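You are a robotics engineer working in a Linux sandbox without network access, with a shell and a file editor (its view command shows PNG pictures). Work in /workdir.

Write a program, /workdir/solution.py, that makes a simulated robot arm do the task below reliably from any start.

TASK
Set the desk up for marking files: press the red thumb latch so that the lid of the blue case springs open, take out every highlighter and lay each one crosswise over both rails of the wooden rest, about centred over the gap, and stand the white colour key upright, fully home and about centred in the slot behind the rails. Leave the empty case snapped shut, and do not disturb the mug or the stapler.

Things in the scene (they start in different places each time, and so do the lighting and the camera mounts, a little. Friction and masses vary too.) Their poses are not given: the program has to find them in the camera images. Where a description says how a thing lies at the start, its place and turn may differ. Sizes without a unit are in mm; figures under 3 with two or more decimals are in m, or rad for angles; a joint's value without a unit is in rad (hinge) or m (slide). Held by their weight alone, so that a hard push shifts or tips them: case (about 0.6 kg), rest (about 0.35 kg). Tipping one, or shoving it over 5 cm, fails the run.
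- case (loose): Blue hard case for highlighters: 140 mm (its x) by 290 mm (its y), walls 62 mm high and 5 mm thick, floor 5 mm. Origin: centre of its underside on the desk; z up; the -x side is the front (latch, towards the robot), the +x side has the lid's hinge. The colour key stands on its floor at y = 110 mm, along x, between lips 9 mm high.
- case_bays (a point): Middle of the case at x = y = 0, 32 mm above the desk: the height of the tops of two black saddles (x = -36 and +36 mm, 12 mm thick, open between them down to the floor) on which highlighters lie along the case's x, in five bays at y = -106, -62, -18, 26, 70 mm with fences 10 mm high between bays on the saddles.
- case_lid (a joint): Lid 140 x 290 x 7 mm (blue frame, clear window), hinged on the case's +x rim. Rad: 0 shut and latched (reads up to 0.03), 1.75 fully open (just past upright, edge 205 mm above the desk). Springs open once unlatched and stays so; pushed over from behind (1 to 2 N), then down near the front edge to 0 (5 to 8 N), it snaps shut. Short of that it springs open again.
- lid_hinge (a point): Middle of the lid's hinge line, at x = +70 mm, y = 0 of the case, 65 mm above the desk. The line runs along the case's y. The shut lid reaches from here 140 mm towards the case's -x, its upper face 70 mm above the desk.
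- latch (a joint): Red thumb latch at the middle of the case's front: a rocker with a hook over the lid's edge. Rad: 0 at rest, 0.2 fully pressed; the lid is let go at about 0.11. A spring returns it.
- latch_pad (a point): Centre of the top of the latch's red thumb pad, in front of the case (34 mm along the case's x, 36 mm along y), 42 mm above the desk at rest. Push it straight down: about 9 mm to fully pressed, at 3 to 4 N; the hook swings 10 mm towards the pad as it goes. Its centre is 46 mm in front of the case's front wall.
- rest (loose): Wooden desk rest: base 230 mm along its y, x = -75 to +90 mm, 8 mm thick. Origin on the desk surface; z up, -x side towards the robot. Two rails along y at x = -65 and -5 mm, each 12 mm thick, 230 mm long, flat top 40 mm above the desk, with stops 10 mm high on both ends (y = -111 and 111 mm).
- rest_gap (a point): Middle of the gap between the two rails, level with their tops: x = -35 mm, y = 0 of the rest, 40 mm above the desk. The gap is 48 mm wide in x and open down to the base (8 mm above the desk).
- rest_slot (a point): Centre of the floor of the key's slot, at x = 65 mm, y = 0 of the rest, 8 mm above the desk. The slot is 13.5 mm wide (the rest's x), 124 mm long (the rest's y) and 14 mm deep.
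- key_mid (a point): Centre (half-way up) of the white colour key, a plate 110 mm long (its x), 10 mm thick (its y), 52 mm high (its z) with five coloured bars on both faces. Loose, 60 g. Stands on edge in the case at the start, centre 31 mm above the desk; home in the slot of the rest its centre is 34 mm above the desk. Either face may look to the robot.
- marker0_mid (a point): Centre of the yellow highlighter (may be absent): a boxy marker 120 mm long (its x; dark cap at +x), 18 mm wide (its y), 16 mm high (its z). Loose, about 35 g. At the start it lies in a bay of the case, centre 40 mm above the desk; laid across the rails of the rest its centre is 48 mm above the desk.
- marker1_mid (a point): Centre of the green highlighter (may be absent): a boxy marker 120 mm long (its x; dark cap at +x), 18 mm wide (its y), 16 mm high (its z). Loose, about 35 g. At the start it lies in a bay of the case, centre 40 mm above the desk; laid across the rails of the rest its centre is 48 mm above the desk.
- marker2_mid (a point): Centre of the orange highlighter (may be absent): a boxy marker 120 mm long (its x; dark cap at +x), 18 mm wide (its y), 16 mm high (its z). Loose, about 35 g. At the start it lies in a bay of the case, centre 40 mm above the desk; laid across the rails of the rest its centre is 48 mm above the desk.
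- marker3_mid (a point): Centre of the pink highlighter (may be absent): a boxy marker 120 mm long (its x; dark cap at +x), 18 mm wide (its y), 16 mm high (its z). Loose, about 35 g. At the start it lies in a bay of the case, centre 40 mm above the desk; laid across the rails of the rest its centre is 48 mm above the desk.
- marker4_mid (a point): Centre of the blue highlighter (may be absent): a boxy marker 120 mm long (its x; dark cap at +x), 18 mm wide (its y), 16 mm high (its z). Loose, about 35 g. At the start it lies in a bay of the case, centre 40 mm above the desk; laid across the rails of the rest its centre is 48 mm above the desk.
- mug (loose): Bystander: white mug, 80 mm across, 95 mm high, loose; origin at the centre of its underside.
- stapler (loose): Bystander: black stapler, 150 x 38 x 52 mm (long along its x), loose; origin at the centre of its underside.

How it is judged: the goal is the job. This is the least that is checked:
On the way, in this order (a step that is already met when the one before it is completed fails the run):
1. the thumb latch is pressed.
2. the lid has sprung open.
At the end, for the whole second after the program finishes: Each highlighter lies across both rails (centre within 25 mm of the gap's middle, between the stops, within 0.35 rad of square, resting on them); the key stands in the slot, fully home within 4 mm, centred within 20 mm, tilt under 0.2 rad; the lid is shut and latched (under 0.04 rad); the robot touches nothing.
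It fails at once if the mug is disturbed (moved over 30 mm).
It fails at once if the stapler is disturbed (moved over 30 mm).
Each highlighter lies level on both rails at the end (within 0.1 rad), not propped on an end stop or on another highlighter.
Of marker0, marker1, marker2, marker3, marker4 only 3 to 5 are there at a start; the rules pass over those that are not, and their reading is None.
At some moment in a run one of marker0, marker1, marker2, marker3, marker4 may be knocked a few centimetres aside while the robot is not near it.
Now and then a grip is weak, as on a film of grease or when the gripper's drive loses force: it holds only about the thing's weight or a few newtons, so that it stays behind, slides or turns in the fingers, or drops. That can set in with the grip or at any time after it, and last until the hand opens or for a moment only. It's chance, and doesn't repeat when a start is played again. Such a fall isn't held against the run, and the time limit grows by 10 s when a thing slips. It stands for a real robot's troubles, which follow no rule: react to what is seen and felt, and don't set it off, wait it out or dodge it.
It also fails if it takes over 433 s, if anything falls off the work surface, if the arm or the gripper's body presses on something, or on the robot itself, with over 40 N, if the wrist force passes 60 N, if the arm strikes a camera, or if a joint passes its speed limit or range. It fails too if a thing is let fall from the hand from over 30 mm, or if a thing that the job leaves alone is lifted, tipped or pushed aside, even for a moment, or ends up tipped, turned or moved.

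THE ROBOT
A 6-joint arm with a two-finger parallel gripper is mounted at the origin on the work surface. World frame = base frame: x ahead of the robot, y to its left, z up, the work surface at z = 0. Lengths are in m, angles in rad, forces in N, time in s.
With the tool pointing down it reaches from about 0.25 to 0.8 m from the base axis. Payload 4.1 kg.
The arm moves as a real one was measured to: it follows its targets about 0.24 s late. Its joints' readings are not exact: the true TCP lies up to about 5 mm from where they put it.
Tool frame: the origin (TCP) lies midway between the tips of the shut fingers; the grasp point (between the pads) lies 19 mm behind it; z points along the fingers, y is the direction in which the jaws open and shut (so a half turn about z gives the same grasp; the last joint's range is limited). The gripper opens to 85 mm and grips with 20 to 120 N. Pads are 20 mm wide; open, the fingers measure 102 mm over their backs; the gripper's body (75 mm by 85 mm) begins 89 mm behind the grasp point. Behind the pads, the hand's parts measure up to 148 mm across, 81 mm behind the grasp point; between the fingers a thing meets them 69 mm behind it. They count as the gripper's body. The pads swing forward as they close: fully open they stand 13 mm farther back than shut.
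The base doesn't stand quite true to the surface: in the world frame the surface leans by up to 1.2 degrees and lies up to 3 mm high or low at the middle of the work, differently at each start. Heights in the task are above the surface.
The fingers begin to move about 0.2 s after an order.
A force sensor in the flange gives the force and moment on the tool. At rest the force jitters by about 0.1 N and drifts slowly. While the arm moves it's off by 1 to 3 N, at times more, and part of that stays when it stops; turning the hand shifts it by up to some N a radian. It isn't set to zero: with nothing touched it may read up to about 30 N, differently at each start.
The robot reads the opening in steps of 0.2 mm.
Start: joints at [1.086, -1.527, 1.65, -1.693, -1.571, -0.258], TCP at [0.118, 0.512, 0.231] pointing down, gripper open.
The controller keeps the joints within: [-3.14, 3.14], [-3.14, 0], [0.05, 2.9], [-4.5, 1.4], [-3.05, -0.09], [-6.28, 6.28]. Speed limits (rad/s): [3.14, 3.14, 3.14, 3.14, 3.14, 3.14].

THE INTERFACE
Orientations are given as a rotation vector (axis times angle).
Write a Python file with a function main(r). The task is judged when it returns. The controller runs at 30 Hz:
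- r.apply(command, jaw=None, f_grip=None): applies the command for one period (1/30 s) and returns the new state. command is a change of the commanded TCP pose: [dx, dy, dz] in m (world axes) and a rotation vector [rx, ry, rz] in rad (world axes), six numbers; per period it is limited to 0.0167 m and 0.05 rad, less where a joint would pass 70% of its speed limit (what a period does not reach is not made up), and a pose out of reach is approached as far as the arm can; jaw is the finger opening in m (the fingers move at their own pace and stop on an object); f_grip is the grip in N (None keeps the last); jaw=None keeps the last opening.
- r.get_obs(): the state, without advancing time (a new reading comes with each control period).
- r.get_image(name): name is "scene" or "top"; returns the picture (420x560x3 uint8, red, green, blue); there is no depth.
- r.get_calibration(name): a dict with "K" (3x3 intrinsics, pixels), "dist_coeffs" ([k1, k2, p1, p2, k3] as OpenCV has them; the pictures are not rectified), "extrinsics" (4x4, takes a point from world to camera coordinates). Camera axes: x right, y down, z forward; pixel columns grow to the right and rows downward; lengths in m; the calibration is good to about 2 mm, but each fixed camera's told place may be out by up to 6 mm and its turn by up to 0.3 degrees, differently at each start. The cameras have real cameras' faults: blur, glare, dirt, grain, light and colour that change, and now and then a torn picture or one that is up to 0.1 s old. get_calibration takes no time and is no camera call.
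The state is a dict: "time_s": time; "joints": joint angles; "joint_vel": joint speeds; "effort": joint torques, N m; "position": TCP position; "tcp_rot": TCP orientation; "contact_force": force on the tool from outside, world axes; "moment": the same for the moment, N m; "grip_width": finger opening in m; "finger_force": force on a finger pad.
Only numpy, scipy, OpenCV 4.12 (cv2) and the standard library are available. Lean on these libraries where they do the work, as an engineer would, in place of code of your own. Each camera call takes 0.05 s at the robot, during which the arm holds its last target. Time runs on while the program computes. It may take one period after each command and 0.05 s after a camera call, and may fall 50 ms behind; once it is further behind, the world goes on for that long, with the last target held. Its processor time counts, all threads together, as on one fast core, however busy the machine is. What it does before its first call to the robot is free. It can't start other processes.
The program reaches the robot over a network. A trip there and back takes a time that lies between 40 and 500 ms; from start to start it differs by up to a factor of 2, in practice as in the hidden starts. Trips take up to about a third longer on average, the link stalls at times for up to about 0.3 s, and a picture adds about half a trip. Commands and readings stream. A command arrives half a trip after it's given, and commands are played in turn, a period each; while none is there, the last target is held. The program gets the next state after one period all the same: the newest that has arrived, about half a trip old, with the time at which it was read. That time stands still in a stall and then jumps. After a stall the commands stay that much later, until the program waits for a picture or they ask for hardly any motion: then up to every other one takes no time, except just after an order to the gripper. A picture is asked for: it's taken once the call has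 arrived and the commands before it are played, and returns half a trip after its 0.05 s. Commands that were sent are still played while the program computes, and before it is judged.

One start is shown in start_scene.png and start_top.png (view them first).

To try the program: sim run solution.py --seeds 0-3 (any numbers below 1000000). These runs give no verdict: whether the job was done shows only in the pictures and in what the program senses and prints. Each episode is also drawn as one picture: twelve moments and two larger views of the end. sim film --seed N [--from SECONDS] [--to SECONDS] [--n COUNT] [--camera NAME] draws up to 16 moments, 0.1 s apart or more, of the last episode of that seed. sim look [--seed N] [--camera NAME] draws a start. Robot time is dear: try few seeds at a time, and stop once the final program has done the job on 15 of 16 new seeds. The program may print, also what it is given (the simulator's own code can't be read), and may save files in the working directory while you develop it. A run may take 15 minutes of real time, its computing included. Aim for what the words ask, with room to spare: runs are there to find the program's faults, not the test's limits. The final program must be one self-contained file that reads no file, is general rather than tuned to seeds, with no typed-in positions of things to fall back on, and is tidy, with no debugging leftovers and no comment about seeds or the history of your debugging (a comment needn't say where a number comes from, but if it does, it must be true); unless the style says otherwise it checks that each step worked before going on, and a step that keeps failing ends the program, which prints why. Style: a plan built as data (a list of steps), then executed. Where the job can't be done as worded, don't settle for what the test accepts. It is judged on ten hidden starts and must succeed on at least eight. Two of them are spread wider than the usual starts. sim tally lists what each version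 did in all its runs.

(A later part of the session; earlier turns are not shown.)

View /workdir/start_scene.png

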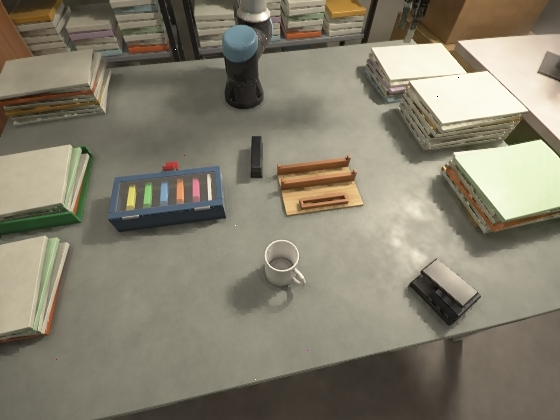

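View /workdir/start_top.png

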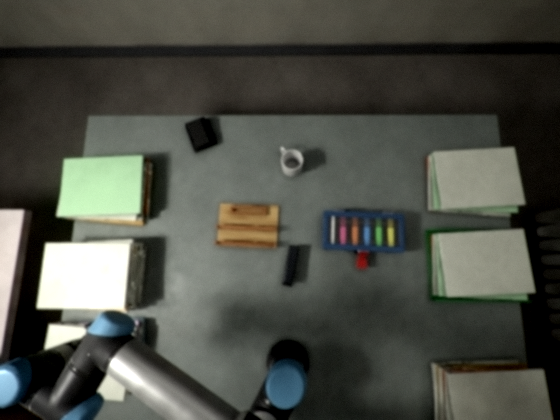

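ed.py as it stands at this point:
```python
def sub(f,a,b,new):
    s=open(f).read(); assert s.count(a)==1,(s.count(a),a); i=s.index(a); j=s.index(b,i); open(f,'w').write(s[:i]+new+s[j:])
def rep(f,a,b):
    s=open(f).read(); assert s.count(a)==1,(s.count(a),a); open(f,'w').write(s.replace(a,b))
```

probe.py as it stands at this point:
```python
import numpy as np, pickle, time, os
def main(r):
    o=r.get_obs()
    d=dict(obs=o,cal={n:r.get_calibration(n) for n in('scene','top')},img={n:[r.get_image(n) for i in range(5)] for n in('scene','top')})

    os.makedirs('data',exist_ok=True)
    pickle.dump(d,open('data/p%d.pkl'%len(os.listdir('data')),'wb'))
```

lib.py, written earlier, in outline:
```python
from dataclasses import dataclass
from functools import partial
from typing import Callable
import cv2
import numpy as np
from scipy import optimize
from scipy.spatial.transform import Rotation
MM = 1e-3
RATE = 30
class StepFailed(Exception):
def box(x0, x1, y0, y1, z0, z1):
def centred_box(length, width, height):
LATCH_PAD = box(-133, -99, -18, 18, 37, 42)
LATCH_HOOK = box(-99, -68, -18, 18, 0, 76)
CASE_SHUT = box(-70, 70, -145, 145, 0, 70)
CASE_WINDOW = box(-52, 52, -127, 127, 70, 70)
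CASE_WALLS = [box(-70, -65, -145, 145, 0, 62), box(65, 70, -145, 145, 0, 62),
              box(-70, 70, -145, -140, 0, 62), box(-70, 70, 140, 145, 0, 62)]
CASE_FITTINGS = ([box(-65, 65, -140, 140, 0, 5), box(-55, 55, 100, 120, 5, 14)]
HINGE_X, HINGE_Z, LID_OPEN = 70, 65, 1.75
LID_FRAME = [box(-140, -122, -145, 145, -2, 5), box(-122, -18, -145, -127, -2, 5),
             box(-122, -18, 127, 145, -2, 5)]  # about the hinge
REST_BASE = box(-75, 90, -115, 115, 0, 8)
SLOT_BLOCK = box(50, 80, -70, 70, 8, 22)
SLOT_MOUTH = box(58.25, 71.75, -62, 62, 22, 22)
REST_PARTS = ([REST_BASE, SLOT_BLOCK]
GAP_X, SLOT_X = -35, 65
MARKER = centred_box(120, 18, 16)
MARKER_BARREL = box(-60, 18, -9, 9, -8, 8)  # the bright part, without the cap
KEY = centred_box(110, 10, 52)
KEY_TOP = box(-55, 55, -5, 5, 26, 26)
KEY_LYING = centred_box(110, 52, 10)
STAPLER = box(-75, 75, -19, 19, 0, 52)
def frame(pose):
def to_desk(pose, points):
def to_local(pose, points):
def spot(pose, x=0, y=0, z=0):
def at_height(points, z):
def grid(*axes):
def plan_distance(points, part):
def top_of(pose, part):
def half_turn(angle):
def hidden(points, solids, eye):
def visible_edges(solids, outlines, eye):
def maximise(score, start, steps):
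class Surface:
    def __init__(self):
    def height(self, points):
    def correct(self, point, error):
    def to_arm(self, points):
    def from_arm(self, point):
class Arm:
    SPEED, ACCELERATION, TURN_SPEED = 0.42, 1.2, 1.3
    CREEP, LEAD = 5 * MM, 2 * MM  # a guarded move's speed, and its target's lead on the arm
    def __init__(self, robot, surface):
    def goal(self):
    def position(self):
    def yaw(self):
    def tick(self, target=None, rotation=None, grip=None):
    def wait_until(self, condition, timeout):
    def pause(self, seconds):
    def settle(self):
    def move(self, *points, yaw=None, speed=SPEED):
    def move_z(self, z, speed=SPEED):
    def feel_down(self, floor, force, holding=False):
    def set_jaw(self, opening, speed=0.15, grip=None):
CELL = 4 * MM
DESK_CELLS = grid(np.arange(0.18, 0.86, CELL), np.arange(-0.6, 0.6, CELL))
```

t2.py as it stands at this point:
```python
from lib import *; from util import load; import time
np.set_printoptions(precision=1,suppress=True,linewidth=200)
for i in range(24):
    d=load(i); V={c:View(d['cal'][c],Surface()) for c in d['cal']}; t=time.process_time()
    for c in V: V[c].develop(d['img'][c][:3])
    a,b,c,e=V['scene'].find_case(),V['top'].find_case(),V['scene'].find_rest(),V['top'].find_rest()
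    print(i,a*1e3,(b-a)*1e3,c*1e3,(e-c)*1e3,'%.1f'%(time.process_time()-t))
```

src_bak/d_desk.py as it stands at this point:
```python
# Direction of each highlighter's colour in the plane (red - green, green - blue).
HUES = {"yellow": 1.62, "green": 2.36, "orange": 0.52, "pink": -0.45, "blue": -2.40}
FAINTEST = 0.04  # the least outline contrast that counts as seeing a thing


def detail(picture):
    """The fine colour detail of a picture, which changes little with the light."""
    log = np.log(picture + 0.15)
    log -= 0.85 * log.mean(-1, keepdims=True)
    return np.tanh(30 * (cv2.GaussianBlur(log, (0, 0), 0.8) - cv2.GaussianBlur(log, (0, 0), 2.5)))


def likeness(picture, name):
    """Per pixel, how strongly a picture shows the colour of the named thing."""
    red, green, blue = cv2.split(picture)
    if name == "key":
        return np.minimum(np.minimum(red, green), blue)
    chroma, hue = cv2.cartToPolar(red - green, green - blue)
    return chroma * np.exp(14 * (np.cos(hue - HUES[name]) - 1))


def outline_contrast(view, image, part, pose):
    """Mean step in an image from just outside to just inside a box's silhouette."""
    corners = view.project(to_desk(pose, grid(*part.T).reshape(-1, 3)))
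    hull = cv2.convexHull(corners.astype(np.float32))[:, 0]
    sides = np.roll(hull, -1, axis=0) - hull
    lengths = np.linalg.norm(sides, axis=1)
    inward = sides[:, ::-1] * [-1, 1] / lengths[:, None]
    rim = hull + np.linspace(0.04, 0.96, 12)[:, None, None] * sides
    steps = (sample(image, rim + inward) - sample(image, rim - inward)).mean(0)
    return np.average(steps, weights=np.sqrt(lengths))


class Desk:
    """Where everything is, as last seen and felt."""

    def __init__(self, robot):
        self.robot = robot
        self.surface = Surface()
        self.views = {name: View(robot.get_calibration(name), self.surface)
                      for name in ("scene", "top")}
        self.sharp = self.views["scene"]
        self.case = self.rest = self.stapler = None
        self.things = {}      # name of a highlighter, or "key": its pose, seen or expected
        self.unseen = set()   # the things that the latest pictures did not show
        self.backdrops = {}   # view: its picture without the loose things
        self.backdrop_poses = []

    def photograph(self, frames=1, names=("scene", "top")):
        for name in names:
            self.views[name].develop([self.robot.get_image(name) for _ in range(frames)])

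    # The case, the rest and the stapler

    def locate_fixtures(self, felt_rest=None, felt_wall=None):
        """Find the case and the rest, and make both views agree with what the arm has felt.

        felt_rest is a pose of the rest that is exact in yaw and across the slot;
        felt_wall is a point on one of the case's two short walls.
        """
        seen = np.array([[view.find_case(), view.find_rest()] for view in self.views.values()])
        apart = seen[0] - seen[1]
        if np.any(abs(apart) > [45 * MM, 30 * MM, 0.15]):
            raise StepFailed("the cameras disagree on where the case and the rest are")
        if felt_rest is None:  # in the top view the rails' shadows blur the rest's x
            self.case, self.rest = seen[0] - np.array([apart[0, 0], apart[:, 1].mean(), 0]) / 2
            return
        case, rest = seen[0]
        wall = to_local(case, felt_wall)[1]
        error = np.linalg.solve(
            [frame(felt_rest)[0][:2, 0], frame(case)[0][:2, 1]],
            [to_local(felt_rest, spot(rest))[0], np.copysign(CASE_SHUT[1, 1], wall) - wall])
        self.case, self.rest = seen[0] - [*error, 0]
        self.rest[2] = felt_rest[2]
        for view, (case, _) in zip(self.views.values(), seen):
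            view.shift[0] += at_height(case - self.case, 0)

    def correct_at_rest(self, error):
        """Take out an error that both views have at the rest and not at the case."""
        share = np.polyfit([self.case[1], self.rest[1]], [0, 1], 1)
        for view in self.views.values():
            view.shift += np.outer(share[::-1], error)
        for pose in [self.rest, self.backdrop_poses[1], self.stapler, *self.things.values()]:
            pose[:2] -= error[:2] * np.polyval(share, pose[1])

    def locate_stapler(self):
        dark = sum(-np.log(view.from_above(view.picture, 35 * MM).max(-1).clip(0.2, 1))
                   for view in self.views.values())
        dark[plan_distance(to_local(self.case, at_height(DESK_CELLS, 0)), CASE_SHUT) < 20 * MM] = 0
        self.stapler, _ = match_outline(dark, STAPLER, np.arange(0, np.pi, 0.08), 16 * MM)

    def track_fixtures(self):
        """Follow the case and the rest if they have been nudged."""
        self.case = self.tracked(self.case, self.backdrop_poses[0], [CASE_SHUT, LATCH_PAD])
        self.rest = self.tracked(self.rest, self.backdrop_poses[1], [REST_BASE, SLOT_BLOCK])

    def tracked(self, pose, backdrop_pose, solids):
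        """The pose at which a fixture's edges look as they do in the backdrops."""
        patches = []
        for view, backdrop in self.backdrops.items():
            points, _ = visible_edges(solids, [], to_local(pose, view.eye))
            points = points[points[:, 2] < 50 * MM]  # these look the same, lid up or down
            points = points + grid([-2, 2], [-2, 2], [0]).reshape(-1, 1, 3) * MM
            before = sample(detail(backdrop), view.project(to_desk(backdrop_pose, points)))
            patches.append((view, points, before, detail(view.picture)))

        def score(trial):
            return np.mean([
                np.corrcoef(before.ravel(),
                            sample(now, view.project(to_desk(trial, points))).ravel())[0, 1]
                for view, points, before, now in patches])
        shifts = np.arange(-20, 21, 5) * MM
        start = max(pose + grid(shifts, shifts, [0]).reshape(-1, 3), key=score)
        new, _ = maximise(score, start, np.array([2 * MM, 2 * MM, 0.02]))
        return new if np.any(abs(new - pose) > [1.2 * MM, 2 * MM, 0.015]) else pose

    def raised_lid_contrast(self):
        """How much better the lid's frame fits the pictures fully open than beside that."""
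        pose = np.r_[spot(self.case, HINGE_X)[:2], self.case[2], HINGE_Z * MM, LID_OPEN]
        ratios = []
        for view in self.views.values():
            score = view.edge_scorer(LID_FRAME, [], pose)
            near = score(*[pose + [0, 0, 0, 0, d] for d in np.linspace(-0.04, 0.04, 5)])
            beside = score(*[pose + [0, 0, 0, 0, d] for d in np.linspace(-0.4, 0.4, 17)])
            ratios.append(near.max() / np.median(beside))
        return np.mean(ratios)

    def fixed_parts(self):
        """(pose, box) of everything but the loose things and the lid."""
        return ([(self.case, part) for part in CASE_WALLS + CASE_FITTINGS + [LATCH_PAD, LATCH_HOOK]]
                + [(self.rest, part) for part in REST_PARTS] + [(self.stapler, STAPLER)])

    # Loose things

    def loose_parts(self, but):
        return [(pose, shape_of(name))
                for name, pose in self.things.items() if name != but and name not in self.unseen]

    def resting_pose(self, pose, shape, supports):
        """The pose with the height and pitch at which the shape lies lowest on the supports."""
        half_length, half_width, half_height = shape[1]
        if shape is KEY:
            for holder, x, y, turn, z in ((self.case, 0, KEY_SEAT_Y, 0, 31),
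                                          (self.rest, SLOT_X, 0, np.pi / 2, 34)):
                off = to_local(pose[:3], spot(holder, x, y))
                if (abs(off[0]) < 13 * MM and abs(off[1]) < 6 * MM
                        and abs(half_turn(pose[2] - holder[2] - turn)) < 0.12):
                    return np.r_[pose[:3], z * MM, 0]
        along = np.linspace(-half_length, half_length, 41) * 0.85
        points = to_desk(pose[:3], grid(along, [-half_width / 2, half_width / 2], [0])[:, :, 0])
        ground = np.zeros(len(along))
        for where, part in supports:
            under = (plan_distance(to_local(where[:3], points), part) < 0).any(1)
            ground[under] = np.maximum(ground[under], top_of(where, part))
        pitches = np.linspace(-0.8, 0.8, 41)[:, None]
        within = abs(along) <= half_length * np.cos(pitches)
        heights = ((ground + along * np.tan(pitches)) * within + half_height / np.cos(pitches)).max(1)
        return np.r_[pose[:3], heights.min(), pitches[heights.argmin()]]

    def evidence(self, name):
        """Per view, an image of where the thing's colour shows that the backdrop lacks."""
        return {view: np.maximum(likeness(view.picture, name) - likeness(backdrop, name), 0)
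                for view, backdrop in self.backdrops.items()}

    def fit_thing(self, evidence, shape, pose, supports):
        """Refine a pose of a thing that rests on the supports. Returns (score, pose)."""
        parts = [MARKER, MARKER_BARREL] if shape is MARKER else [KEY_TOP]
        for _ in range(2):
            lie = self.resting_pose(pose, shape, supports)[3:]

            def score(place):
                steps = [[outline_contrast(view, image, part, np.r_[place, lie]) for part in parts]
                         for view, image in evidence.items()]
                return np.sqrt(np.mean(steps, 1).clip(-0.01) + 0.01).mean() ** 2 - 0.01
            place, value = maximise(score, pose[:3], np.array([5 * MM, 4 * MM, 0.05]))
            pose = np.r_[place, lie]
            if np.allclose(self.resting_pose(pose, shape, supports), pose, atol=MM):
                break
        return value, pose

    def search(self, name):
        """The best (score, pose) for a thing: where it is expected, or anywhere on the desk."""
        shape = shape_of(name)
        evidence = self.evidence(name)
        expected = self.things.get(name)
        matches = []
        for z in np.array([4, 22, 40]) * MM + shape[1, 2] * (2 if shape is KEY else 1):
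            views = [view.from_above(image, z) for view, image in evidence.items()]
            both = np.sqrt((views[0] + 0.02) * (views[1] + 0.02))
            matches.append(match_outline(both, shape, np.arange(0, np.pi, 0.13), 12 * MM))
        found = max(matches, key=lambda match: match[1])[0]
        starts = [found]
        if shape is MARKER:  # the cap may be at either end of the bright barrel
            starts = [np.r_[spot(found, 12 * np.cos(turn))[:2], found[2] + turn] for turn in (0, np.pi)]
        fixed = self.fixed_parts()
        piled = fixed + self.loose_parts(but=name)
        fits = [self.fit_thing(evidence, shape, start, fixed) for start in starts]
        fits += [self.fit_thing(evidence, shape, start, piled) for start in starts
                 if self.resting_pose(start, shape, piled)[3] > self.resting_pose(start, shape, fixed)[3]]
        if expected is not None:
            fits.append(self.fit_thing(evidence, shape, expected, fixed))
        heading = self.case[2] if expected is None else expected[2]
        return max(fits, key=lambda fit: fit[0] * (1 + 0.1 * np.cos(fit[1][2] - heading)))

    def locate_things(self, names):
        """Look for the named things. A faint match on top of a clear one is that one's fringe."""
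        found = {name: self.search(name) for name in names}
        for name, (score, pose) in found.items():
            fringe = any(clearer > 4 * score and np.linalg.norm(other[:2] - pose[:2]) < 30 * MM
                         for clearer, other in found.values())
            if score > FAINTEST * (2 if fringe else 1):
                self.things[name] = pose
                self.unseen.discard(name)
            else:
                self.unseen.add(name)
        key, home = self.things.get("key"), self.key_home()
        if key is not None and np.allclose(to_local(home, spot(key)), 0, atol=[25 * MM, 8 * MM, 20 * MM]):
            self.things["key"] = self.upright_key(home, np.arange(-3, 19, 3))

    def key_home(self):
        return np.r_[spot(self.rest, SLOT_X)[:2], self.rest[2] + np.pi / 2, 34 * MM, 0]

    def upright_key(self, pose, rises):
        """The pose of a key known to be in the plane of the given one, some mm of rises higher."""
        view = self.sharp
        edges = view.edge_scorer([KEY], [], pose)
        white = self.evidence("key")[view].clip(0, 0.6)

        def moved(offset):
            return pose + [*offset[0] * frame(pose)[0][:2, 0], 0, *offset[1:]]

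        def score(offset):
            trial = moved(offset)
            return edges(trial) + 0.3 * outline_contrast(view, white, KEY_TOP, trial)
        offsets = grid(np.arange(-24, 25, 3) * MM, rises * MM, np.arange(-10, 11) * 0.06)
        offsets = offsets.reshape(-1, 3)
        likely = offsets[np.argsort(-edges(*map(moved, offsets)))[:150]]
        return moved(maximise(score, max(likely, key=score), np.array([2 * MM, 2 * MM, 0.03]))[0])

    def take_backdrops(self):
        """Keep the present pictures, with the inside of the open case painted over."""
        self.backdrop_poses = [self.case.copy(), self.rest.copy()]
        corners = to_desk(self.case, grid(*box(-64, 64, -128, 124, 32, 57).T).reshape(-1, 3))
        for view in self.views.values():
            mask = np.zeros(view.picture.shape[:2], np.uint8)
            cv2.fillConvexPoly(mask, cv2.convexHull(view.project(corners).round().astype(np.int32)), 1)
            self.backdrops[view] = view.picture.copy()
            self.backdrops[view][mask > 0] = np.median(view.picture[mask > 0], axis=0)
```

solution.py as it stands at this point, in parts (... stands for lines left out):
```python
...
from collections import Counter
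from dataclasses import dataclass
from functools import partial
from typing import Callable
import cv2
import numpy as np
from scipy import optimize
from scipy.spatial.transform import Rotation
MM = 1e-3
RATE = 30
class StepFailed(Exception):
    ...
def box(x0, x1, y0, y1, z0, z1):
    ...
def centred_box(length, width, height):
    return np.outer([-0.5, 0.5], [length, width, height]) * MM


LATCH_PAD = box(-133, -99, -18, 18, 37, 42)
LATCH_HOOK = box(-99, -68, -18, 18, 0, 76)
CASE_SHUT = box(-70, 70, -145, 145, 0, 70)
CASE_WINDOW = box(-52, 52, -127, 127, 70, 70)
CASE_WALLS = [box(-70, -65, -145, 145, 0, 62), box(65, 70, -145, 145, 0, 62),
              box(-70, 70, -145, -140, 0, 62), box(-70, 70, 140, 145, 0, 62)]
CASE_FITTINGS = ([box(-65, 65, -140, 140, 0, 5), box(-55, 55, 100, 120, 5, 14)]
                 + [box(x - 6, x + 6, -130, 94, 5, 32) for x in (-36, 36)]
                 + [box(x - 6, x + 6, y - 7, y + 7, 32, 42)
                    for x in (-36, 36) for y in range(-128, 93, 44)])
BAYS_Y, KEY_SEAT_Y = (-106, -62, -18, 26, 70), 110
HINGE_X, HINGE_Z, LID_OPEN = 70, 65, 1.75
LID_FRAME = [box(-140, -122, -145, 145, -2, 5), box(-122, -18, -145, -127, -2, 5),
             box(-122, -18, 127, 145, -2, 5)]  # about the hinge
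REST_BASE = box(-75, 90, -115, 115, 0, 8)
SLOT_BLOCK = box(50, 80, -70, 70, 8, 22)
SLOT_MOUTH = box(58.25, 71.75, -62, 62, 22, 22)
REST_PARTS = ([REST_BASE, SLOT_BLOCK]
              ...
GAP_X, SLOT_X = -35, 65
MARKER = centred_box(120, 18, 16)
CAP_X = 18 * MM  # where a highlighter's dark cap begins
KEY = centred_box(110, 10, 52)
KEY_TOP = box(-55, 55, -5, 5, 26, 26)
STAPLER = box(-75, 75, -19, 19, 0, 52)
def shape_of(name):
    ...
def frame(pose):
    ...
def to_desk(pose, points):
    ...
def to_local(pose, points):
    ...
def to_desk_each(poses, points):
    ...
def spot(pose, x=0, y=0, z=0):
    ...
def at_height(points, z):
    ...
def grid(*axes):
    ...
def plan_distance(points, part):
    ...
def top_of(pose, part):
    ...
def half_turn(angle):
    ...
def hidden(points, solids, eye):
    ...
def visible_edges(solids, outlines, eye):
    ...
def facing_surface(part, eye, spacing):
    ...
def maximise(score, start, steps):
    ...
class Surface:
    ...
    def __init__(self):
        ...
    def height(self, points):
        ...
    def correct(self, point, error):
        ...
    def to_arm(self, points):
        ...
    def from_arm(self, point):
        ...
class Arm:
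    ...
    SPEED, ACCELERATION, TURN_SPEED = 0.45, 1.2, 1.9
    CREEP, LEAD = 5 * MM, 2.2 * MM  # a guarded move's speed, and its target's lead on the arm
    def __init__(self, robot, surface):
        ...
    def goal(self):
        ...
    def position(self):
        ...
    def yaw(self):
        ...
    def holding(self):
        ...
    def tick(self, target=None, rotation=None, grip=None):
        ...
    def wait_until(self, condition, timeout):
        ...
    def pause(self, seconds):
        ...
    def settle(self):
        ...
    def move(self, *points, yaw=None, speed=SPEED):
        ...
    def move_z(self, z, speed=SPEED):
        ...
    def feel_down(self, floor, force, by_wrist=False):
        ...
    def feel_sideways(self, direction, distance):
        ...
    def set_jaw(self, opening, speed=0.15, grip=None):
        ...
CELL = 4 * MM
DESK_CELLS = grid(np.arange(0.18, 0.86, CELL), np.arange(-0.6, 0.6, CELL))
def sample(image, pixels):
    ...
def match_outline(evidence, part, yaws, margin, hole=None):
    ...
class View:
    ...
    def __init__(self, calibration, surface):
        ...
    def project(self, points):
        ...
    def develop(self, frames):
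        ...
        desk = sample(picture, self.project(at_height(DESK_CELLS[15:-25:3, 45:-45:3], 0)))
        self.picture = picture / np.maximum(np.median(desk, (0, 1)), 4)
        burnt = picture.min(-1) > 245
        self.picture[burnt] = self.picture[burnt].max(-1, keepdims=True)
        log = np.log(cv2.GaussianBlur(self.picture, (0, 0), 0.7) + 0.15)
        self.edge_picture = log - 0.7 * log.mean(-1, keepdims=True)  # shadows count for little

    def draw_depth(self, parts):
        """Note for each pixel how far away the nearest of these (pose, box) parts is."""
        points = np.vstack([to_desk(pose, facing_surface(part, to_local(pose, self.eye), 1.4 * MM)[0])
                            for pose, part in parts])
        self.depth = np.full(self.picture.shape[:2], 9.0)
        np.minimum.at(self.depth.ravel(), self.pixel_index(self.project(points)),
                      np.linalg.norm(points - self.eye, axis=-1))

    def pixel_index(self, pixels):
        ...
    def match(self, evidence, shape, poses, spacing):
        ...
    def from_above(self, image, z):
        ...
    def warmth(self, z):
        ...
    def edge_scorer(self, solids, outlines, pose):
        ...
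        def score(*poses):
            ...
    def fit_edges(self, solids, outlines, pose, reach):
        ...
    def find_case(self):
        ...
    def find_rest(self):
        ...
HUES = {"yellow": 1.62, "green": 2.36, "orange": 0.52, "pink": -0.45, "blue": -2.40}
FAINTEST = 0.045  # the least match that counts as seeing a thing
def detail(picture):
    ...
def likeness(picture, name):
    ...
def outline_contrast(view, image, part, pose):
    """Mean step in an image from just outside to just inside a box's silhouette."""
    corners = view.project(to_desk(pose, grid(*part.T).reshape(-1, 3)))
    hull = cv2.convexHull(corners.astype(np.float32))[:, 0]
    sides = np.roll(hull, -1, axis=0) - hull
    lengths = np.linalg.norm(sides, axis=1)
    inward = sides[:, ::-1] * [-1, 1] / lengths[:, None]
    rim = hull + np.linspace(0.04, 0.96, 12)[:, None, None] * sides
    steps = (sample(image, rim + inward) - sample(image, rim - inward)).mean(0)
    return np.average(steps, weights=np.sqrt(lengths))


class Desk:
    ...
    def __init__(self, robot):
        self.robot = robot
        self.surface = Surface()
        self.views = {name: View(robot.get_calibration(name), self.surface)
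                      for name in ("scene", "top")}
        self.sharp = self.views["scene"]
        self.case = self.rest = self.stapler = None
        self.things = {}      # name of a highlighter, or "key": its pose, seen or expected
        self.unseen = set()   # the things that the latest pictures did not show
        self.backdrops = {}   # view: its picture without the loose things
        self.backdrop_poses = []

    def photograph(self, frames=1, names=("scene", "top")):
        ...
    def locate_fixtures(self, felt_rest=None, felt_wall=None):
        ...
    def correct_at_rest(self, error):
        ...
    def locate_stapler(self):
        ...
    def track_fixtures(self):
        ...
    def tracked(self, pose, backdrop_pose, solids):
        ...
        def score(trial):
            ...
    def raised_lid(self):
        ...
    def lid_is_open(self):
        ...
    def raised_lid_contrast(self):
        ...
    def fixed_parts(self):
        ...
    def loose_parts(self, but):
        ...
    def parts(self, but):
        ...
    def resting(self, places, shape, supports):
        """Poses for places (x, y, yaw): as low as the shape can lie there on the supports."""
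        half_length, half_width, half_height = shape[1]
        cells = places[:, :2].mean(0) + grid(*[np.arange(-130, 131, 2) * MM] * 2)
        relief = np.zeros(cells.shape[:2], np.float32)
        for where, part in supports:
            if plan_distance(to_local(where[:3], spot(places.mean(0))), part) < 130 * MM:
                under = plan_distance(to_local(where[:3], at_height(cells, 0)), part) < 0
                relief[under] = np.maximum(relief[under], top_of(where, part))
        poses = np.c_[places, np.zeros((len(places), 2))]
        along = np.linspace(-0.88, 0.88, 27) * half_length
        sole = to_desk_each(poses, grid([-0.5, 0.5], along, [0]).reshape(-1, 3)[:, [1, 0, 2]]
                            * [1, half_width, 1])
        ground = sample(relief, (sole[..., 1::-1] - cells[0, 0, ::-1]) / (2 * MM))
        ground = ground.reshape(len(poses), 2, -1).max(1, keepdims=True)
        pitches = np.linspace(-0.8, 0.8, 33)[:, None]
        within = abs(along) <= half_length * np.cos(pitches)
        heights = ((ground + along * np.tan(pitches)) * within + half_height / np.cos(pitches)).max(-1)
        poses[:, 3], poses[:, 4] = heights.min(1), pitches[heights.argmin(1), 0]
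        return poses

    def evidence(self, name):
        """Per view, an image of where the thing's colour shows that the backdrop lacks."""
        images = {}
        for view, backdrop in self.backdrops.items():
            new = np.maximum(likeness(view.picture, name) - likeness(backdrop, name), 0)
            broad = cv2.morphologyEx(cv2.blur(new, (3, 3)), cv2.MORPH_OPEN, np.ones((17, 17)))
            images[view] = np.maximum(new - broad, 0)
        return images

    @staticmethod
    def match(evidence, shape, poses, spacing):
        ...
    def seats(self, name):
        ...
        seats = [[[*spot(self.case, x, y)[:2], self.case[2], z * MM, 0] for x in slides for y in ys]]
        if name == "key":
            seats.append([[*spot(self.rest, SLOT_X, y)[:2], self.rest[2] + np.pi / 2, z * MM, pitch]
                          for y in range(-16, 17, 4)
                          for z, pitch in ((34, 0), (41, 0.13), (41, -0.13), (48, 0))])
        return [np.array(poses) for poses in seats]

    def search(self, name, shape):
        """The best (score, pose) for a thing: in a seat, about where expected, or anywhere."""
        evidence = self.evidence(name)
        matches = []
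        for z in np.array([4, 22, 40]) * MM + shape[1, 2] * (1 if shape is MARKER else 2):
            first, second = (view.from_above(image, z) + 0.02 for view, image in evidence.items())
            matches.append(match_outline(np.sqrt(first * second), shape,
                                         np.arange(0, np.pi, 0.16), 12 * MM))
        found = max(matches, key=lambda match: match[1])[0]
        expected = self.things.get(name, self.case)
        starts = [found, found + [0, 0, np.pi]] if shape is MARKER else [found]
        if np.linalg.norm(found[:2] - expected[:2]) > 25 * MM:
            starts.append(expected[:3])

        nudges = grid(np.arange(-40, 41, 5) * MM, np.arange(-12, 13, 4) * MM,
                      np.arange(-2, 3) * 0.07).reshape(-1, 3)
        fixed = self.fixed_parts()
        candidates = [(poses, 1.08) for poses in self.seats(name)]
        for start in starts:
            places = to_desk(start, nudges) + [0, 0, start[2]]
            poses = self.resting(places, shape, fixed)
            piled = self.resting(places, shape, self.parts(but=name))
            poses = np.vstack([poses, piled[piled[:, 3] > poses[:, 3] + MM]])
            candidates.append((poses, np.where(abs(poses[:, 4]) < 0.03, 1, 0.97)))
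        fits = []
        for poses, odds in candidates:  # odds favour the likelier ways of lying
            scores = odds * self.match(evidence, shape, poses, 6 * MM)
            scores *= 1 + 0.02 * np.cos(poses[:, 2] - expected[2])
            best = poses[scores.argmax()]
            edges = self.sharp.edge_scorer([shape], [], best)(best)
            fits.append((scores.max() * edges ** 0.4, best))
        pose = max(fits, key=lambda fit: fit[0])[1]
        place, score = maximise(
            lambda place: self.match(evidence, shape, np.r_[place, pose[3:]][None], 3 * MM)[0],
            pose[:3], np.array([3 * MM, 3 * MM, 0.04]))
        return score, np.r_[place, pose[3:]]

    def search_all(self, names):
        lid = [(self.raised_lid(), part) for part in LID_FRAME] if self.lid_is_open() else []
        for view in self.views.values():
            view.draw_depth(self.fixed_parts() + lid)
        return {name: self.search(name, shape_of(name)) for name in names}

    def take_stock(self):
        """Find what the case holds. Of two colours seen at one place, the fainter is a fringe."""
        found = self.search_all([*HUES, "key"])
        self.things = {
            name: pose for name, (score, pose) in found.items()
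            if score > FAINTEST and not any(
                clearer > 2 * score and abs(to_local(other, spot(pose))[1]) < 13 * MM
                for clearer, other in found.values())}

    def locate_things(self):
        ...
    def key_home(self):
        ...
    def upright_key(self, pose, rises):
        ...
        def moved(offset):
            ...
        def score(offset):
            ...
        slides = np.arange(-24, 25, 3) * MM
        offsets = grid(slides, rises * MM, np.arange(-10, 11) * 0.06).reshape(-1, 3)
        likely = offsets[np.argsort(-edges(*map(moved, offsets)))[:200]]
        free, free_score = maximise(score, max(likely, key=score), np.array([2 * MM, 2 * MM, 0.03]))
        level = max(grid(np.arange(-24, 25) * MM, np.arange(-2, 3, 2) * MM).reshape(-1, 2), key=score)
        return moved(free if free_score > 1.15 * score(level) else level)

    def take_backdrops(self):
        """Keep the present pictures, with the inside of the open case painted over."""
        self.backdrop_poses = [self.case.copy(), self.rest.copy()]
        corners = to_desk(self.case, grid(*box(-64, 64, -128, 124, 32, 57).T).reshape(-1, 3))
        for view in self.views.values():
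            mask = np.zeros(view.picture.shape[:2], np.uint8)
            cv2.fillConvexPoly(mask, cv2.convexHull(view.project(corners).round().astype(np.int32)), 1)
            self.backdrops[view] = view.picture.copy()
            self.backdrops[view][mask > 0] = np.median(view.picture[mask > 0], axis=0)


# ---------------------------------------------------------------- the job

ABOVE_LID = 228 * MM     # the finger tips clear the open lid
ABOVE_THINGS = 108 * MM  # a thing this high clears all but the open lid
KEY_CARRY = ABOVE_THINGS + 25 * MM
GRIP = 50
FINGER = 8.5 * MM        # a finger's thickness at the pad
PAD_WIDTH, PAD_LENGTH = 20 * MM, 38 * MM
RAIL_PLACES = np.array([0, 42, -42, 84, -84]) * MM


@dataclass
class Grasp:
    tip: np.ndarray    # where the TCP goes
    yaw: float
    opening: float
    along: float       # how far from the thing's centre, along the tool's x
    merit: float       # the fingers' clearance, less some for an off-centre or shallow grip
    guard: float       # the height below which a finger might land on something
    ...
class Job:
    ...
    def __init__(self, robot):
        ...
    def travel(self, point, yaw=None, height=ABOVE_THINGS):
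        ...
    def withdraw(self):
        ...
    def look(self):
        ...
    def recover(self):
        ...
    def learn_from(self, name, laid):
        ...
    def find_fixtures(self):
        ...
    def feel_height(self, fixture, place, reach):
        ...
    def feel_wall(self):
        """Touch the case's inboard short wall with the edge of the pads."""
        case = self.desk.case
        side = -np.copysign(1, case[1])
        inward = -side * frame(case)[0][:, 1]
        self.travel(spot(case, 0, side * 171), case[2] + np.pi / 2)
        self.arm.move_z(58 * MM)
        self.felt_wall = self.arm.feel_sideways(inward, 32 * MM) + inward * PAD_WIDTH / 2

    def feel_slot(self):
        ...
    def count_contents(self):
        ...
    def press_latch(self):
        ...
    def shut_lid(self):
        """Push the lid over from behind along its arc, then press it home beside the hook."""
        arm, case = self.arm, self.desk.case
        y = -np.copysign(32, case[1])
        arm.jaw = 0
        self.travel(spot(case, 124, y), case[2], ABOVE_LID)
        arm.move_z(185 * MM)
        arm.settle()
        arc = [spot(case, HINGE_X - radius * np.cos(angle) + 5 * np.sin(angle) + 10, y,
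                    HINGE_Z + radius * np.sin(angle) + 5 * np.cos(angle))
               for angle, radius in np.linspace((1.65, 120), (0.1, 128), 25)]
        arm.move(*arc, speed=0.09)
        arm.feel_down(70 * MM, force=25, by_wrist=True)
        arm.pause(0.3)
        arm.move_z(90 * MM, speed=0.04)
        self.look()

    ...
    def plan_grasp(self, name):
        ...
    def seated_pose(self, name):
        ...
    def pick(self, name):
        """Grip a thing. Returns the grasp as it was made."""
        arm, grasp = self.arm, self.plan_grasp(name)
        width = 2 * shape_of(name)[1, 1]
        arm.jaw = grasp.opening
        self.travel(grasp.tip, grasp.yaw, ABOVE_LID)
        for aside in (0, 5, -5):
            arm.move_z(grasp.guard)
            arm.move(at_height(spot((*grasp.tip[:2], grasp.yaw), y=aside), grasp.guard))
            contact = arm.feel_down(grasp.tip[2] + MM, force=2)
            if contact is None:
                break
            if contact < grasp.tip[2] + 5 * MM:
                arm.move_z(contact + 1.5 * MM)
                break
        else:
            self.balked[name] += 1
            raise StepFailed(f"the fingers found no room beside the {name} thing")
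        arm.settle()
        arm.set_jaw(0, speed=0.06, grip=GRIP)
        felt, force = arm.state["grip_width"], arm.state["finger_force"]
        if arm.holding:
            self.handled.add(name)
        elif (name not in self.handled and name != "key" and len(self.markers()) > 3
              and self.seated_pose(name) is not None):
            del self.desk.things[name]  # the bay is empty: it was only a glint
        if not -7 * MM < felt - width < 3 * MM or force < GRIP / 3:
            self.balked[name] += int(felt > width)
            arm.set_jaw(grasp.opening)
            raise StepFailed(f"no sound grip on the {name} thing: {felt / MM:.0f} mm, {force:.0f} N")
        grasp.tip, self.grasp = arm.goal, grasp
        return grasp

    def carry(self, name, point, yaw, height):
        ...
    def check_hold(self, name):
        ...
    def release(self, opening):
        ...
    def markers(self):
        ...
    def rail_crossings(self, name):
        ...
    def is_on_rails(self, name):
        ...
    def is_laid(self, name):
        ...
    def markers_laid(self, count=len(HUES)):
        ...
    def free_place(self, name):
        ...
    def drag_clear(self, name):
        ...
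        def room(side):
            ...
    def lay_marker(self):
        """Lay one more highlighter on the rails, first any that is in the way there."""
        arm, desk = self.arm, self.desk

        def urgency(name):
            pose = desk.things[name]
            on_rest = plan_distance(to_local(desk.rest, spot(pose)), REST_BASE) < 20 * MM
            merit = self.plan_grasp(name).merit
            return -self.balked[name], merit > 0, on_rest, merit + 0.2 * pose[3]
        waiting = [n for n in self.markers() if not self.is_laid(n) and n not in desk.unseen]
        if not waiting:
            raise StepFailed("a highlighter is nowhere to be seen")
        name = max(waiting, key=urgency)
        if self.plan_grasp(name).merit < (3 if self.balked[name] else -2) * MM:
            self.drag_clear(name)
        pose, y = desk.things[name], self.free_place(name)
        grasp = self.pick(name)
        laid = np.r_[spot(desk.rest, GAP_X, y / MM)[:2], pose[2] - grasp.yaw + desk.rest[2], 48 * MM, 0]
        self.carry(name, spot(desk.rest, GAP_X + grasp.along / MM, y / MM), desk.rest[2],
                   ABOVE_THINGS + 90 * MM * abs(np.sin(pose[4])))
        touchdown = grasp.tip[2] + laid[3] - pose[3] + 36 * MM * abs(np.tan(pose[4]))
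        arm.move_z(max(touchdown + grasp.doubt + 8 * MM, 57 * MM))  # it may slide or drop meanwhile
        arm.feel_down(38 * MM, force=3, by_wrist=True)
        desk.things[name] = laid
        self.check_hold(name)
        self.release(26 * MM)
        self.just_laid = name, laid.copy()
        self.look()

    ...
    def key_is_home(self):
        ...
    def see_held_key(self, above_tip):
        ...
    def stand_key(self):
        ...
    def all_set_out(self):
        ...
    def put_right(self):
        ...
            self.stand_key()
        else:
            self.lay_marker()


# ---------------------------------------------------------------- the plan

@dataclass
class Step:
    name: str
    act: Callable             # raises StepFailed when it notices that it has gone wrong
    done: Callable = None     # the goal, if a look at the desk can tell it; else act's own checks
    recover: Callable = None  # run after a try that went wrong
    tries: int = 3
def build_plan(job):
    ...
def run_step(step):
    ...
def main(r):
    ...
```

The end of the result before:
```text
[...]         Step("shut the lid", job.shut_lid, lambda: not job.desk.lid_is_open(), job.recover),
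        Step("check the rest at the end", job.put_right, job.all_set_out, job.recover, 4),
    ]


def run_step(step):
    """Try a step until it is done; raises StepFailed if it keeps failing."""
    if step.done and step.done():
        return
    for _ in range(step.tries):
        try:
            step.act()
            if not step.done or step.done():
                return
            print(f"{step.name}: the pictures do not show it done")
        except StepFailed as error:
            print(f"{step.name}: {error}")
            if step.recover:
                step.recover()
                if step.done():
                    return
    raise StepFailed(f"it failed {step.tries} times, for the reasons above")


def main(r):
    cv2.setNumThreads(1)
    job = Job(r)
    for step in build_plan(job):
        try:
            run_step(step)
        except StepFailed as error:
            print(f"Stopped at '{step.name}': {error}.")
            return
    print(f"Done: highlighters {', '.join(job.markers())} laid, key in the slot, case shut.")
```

```bash
cd /workdir; python3 -c "
import pickle,numpy as np,os
np.set_printoptions(precision=1,suppress=True,linewidth=200)
L=pickle.load(open('rec/r20.pkl','rb'))['log']
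for t in (254.7,291.7,314.5): print((L[L[:,0]>t][:60:5]*[1,1e3,1e3,1e3,1,1,1,1e3,1,1])[:,[0,3,6,7,8]].T)"
python3 - <<'E'
from ed import *
G='src/a_geom.py';A='src/b_arm.py'; D='src/d_desk.py'; V='src/c_view.py'; J='src/e_job.py'
rep(V,"    def draw_depth",'''    def silhouette(self, pose, part):
        """The corners, in pixels, of a box's outline."""
        corners = self.project(to_desk(pose, grid(*part.T).reshape(-1, 3)))
        return cv2.convexHull(corners.astype(np.float32))[:, 0]

    def mask(self, pose, part):
        blank = np.zeros(self.picture.shape[:2], np.uint8)
        return cv2.fillConvexPoly(blank, self.silhouette(pose, part).round().astype(np.int32), 1) > 0

    def draw_depth''')
sub(D,"    corners = view.project(to_desk(pose","    sides = np.roll","    hull = view.silhouette(pose, part)\n")
s=open(D).read(); i=s.index("    def take_backdrops"); open(D,'w').write(s[:i]+'''    def take_backdrops(self):
        """Keep the present pictures, with the contents of the case painted over."""
        self.backdrop_poses = [self.case.copy(), self.rest.copy()]
        for view in self.views.values():
            inside = view.mask(self.case, CASE_CONTENTS)
            self.backdrops[view] = view.picture.copy()
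            self.backdrops[view][inside] = np.median(view.picture[inside], axis=0)


''')
rep(G,"CASE_WALLS =","CASE_CONTENTS = box(-64, 64, -128, 124, 32, 57)\nCASE_WALLS =")
rep(D,"        images = {}\n","        images = {}\n        shut = not self.lid_is_open()\n")
rep(D,"            images[view] = np.maximum(new - broad, 0)\n","""            images[view] = np.maximum(new - broad, 0)
            if shut:  # the lid's frame would pass for a blue highlighter
                images[view][view.mask(self.case, CASE_SHUT * 1.05)] = 0
""")
rep(D,"def search(self, name, shape):","def search(self, name):")
rep(D,"        evidence = self.evidence(name)\n","        evidence, shape = self.evidence(name), shape_of(name)\n")
rep(D,"self.search(name, shape_of(name))","self.search(name)")
rep('src/z_dev.txt',"lambda s,v,n,sh:","lambda s,v,n:")
rep(D,"                for clearer, other in found.values())}\n","                for clearer, other in found.values())}\n        self.doubtful = {name for name in HUES if found[name][0] < 1.7 * FAINTEST}\n")
rep(D,"        self.backdrops = {} ","        self.doubtful = set()  # highlighters that were seen only faintly and not yet felt\n        self.backdrops = {} ")
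rep(D,"self.backdrop_poses = []","self.backdrop_poses = []  # of the case and the rest in those pictures")
sub(D,"        sole = to_desk_each","        ground = sample","        sole = to_desk_each(poses, grid(along, np.array([-0.5, 0.5]) * half_width, [0]).reshape(-1, 3))\n")
rep(D,"ground.reshape(len(poses), 2, -1).max(1, keepdims=True)","ground.reshape(len(poses), 1, -1, 2).max(-1)")
sub(J,"        elif (name not in self.handled","            del self","            self.desk.doubtful.discard(name)\n        elif name in self.desk.doubtful and len(self.markers()) > 3:\n")
rep(J,"copysign(32, case[1])","copysign(70, case[1])  # on the side nearer the robot's base")
rep(J,"spot(case, 0, side * 171)","spot(case, -20, side * 171)")
rep(J,"move_z(58 * MM)","move_z(59 * MM)")
rep(J,"arm.feel_down(38 * MM,","arm.feel_down(39 * MM,")
s=open(J).read(); s=s.replace("the {name} thing","{describe(name)}").replace("@dataclass\nclass Grasp",'def describe(name):\n    return "the key" if name == "key" else f"the {name} highlighter"\n\n\n@dataclass\nclass Grasp'); open(J,'w').write(s)
E
cat src/[a-e]_*.py > solution.py
sed -i 's/range(5)/range(3)/' probe.py; for s in $(seq 24 59); do sim run probe.py --seeds $s >/dev/null; done
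sed -i 's/from lib/from solution/; s/range(24)/range(24,60)/' t2.py; python3 t2.py
```

```text
[[254.8 254.9 255.1 255.2 255.4 255.6 255.8 255.9 256.1 256.3 256.4 256.6]
 [  1.2   1.3   1.7   1.9   2.2   2.3   2.    2.    2.1   6.4  17.4  38.7]
 [  1.4   1.2   0.9   0.8   9.4   5.6   1.    1.1   0.6  -0.1   0.1  -0.3]
 [ 31.9  31.9  31.9  25.9  14.7  14.4  17.9  17.9  17.9  17.9  17.2   0. ]
 [  0.    0.    0.    0.   44.   49.3   0.8   1.1   1.1   1.1   0.    0. ]]
[[291.7 291.9 292.1 292.2 292.4 292.5 292.7 292.9 293.1 293.2 293.4 293.6]
 [  2.    2.2   2.3   2.    2.    2.1   7.2  17.4  39.8  59.3  85.2  99.3]
 [  1.2   5.9   5.9   1.1   1.2   0.4   0.1   0.4  -0.1   0.6  -0.    0.4]
 [ 23.3  15.8  14.4  17.9  17.9  17.9  17.9  17.    0.    0.    0.    0. ]
 [  0.   28.9  49.6   0.8   1.3   1.3   1.3   0.    0.    0.    0.    0. ]]
[[314.5 314.7 314.9 315.  315.2 315.4 315.5 315.7 315.9 316.  316.2 316.4]
 [  1.2   1.5   1.9   2.    2.3   2.3   2.3   2.3   2.7   8.7  24.3  44.3]
 [  1.3   1.1   0.8   0.8   6.7   6.5   6.4   6.3   0.   -1.    0.6   0.2]
 [ 31.9  31.9  29.6  19.6  14.4  14.4  14.4  14.4  14.4  14.4  14.4  14.4]
 [  0.    0.    0.    0.   48.9  48.9  48.9  48.9  48.8  48.8  48.8  48.8]]
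24 [ 582.8 -271.8    7.4] [-9.7  4.2 -7.2] [ 566.1  156.2 -156.8] [-6.1 -2.2 -8.6] 1.2
25 [556.8 124.9 -63.8] [-7.9  3.3 15.8] [ 544.8 -301.6  109.1] [-11.6   3.1   2.1] 1.2
26 [564.3 208.7  87.1] [-12.   -9.5  -9.4] [ 581.2 -209.5 -131.6] [-15.2  -4.5  -9. ] 1.2
27 [ 510.7 -208.3  -68.8] [ -3.8 -13.3  -3.5] [ 495.4  202.  -110.8] [ 7.8 -8.7  3.5] 1.2
28 [ 530.9  202.9 -187.8] [-0.5 -0.3  7. ] [ 487.8 -270.6  179. ] [    9.6    40.2 -1275.9] 1.2
29 [ 506.2  169.  -101.3] [-12.3   3.4  11.3] [ 503.1 -300.4  -61.7] [-3.  -0.5 19.4] 1.2
30 [516.  230.7  27.2] [-16.9  -5.   24.8] [ 541.6 -179.5 -163.5] [-18.5  -6.8   9.5] 1.2
31 [ 521.3 -219.3   -2.1] [  7.9  -1.7 -17.6] [ 531.   224.9 -122.5] [12.5  1.3 -7.4] 1.2
32 [ 599.1 -220.5  -69.8] [ 4.2 11.1  0.2] [571.1 196.3  68.1] [4.7 3.3 8.5] 1.2
33 [ 458.5 -253.6 -104.6] [-0.1  0.1  8. ] [453.  200.1  12.2] [-1.5 -5.6 -0.7] 1.2
34 [452.6 358.8  64.6] [ 1.4 -2.7 15.1] [482.4 -87.4 168.5] [ -0.9  -2.2 -13.5] 1.1
35 [ 589.1 -258.   181.7] [-2.5  1.2 -4. ] [601.4 210.5 166.9] [-10.4   5.3 -35. ] 1.1
36 [520.6 142.6 -42.7] [-3.6 -9.8  4.6] [ 546.6 -291.   144.9] [ -8.1 -11.2  -6.4] 1.1
37 [ 573.9 -315.1   66. ] [ 5.6 -1.  23.4] [ 602.5  137.1 -192.7] [-6.6 -0.7 16.7] 1.1
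38 [556.1 147.9  46.8] [4.1 8.2 9.8] [ 575.9 -306.6  -13.2] [ 2.2  6.4 18.8] 1.2
39 [ 598.9 -195.1  -72.4] [ -8.   -8.1 -12. ] [ 592.4  230.7 -100.6] [ -6.7  -2.1 -16.3] 1.1
40 [ 566.2 -244.6 -176.4] [-5.1 -8.   0.5] [569.  183.7 -65.3] [ -0.3 -14.1  34.7] 1.2
41 [505.7 212.8 120.6] [-6.7 -1.8 17.9] [ 493.5 -256.3   27.6] [-1.9  1.1 19.1] 1.2
42 [565.3 130.7  82.7] [ 1.7 -7.2 -1.9] [ 529.9 -279.3  117.8] [-10.8  -4.9 -10.1] 1.2
43 [555.3 270.3 131.9] [-0.7 -2.2  7. ] [ 550.9 -161.8  -96.2] [-0.5 -2.3 -2.4] 1.2
44 [599.5 147.1 183.4] [-2.5  1.8 10.6] [ 599.8 -256.8  -67.6] [-0.8  2.5  4.9] 1.2
45 [488.5 285.1 125.8] [15.1 -7.5 -7.5] [ 487.1 -142.8   43.4] [18.3 -8.7 41.2] 1.2
46 [600.7 218.8  46.7] [-6.1  2.7 15.5] [ 599.3 -218.   106.2] [ 7.5 -4.5 -2.1] 1.2
47 [ 564.5  171.8 -151.9] [ 1.9 11.9 -6.6] [ 577.2 -293.2  145.4] [-2.1  0.5  2.2] 1.2
48 [462.4 268.1  78.4] [-3.1  0.9 -5. ] [ 473.1 -152.2    4.7] [-1.3 -7.7 18.1] 1.2
49 [430.6 308.1  60.9] [  -1.5  -96.1 -110.7] [ 453.2 -168.2  208.1] [-14.3  -3.6 -34.9] 1.1
50 [579.1 242.7 194.3] [-2.7 -4.5 10.6] [ 549.9 -207.2   23.2] [-6.9 -6.3  4.5] 1.1
51 [ 535.4 -286.2 -115.1] [ 3.4  9.5 11.2] [546.9 158.6  90.8] [ 8.   0.2 -7.1] 1.2
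52 [ 586.5 -190.5 -199. ] [-0.3 -9.1  4.5] [ 590.7  226.7 -194.4] [  6.7 -17.8 -19.3] 1.1
53 [ 515.2 -146.7  176.3] [ -2.9 -16.1  -3.3] [509.3 298.3  77.5] [ -7.8 -19.5   3.4] 1.2
54 [ 584.8 -276.5   31.2] [ 1.1 -4.5 -0.6] [ 592.5  168.2 -149.7] [ 0.4 -5.3 -2.3] 1.2
55 [ 591.9 -210.2 -105.8] [-11.2  -1.2 -19. ] [611.  236.4 185.1] [-14.6  -0.5 -45.9] 1.1
56 [578.6 167.   85. ] [-2.3 -7.7 12.2] [ 565.9 -260.2  -58.9] [-1.9 -3.7 -0.5] 1.2
57 [468.8 311.8 -63.5] [ 2.9  6.  -8.5] [ 452.8 -145.7   86.6] [5.3 4.4 2.7] 1.1
58 [ 462.9 -314.7 -112.3] [-0.3  1.3  2.3] [ 429.4  169.4 -140.9] [-5.7 -3.4  1.6] 1.1
59 [ 471.9 -263.9  -53.4] [ 9.6 -5.6  1.9] [498.8 217.9 183.9] [-1.  -4.1 -3.1] 1.2
```

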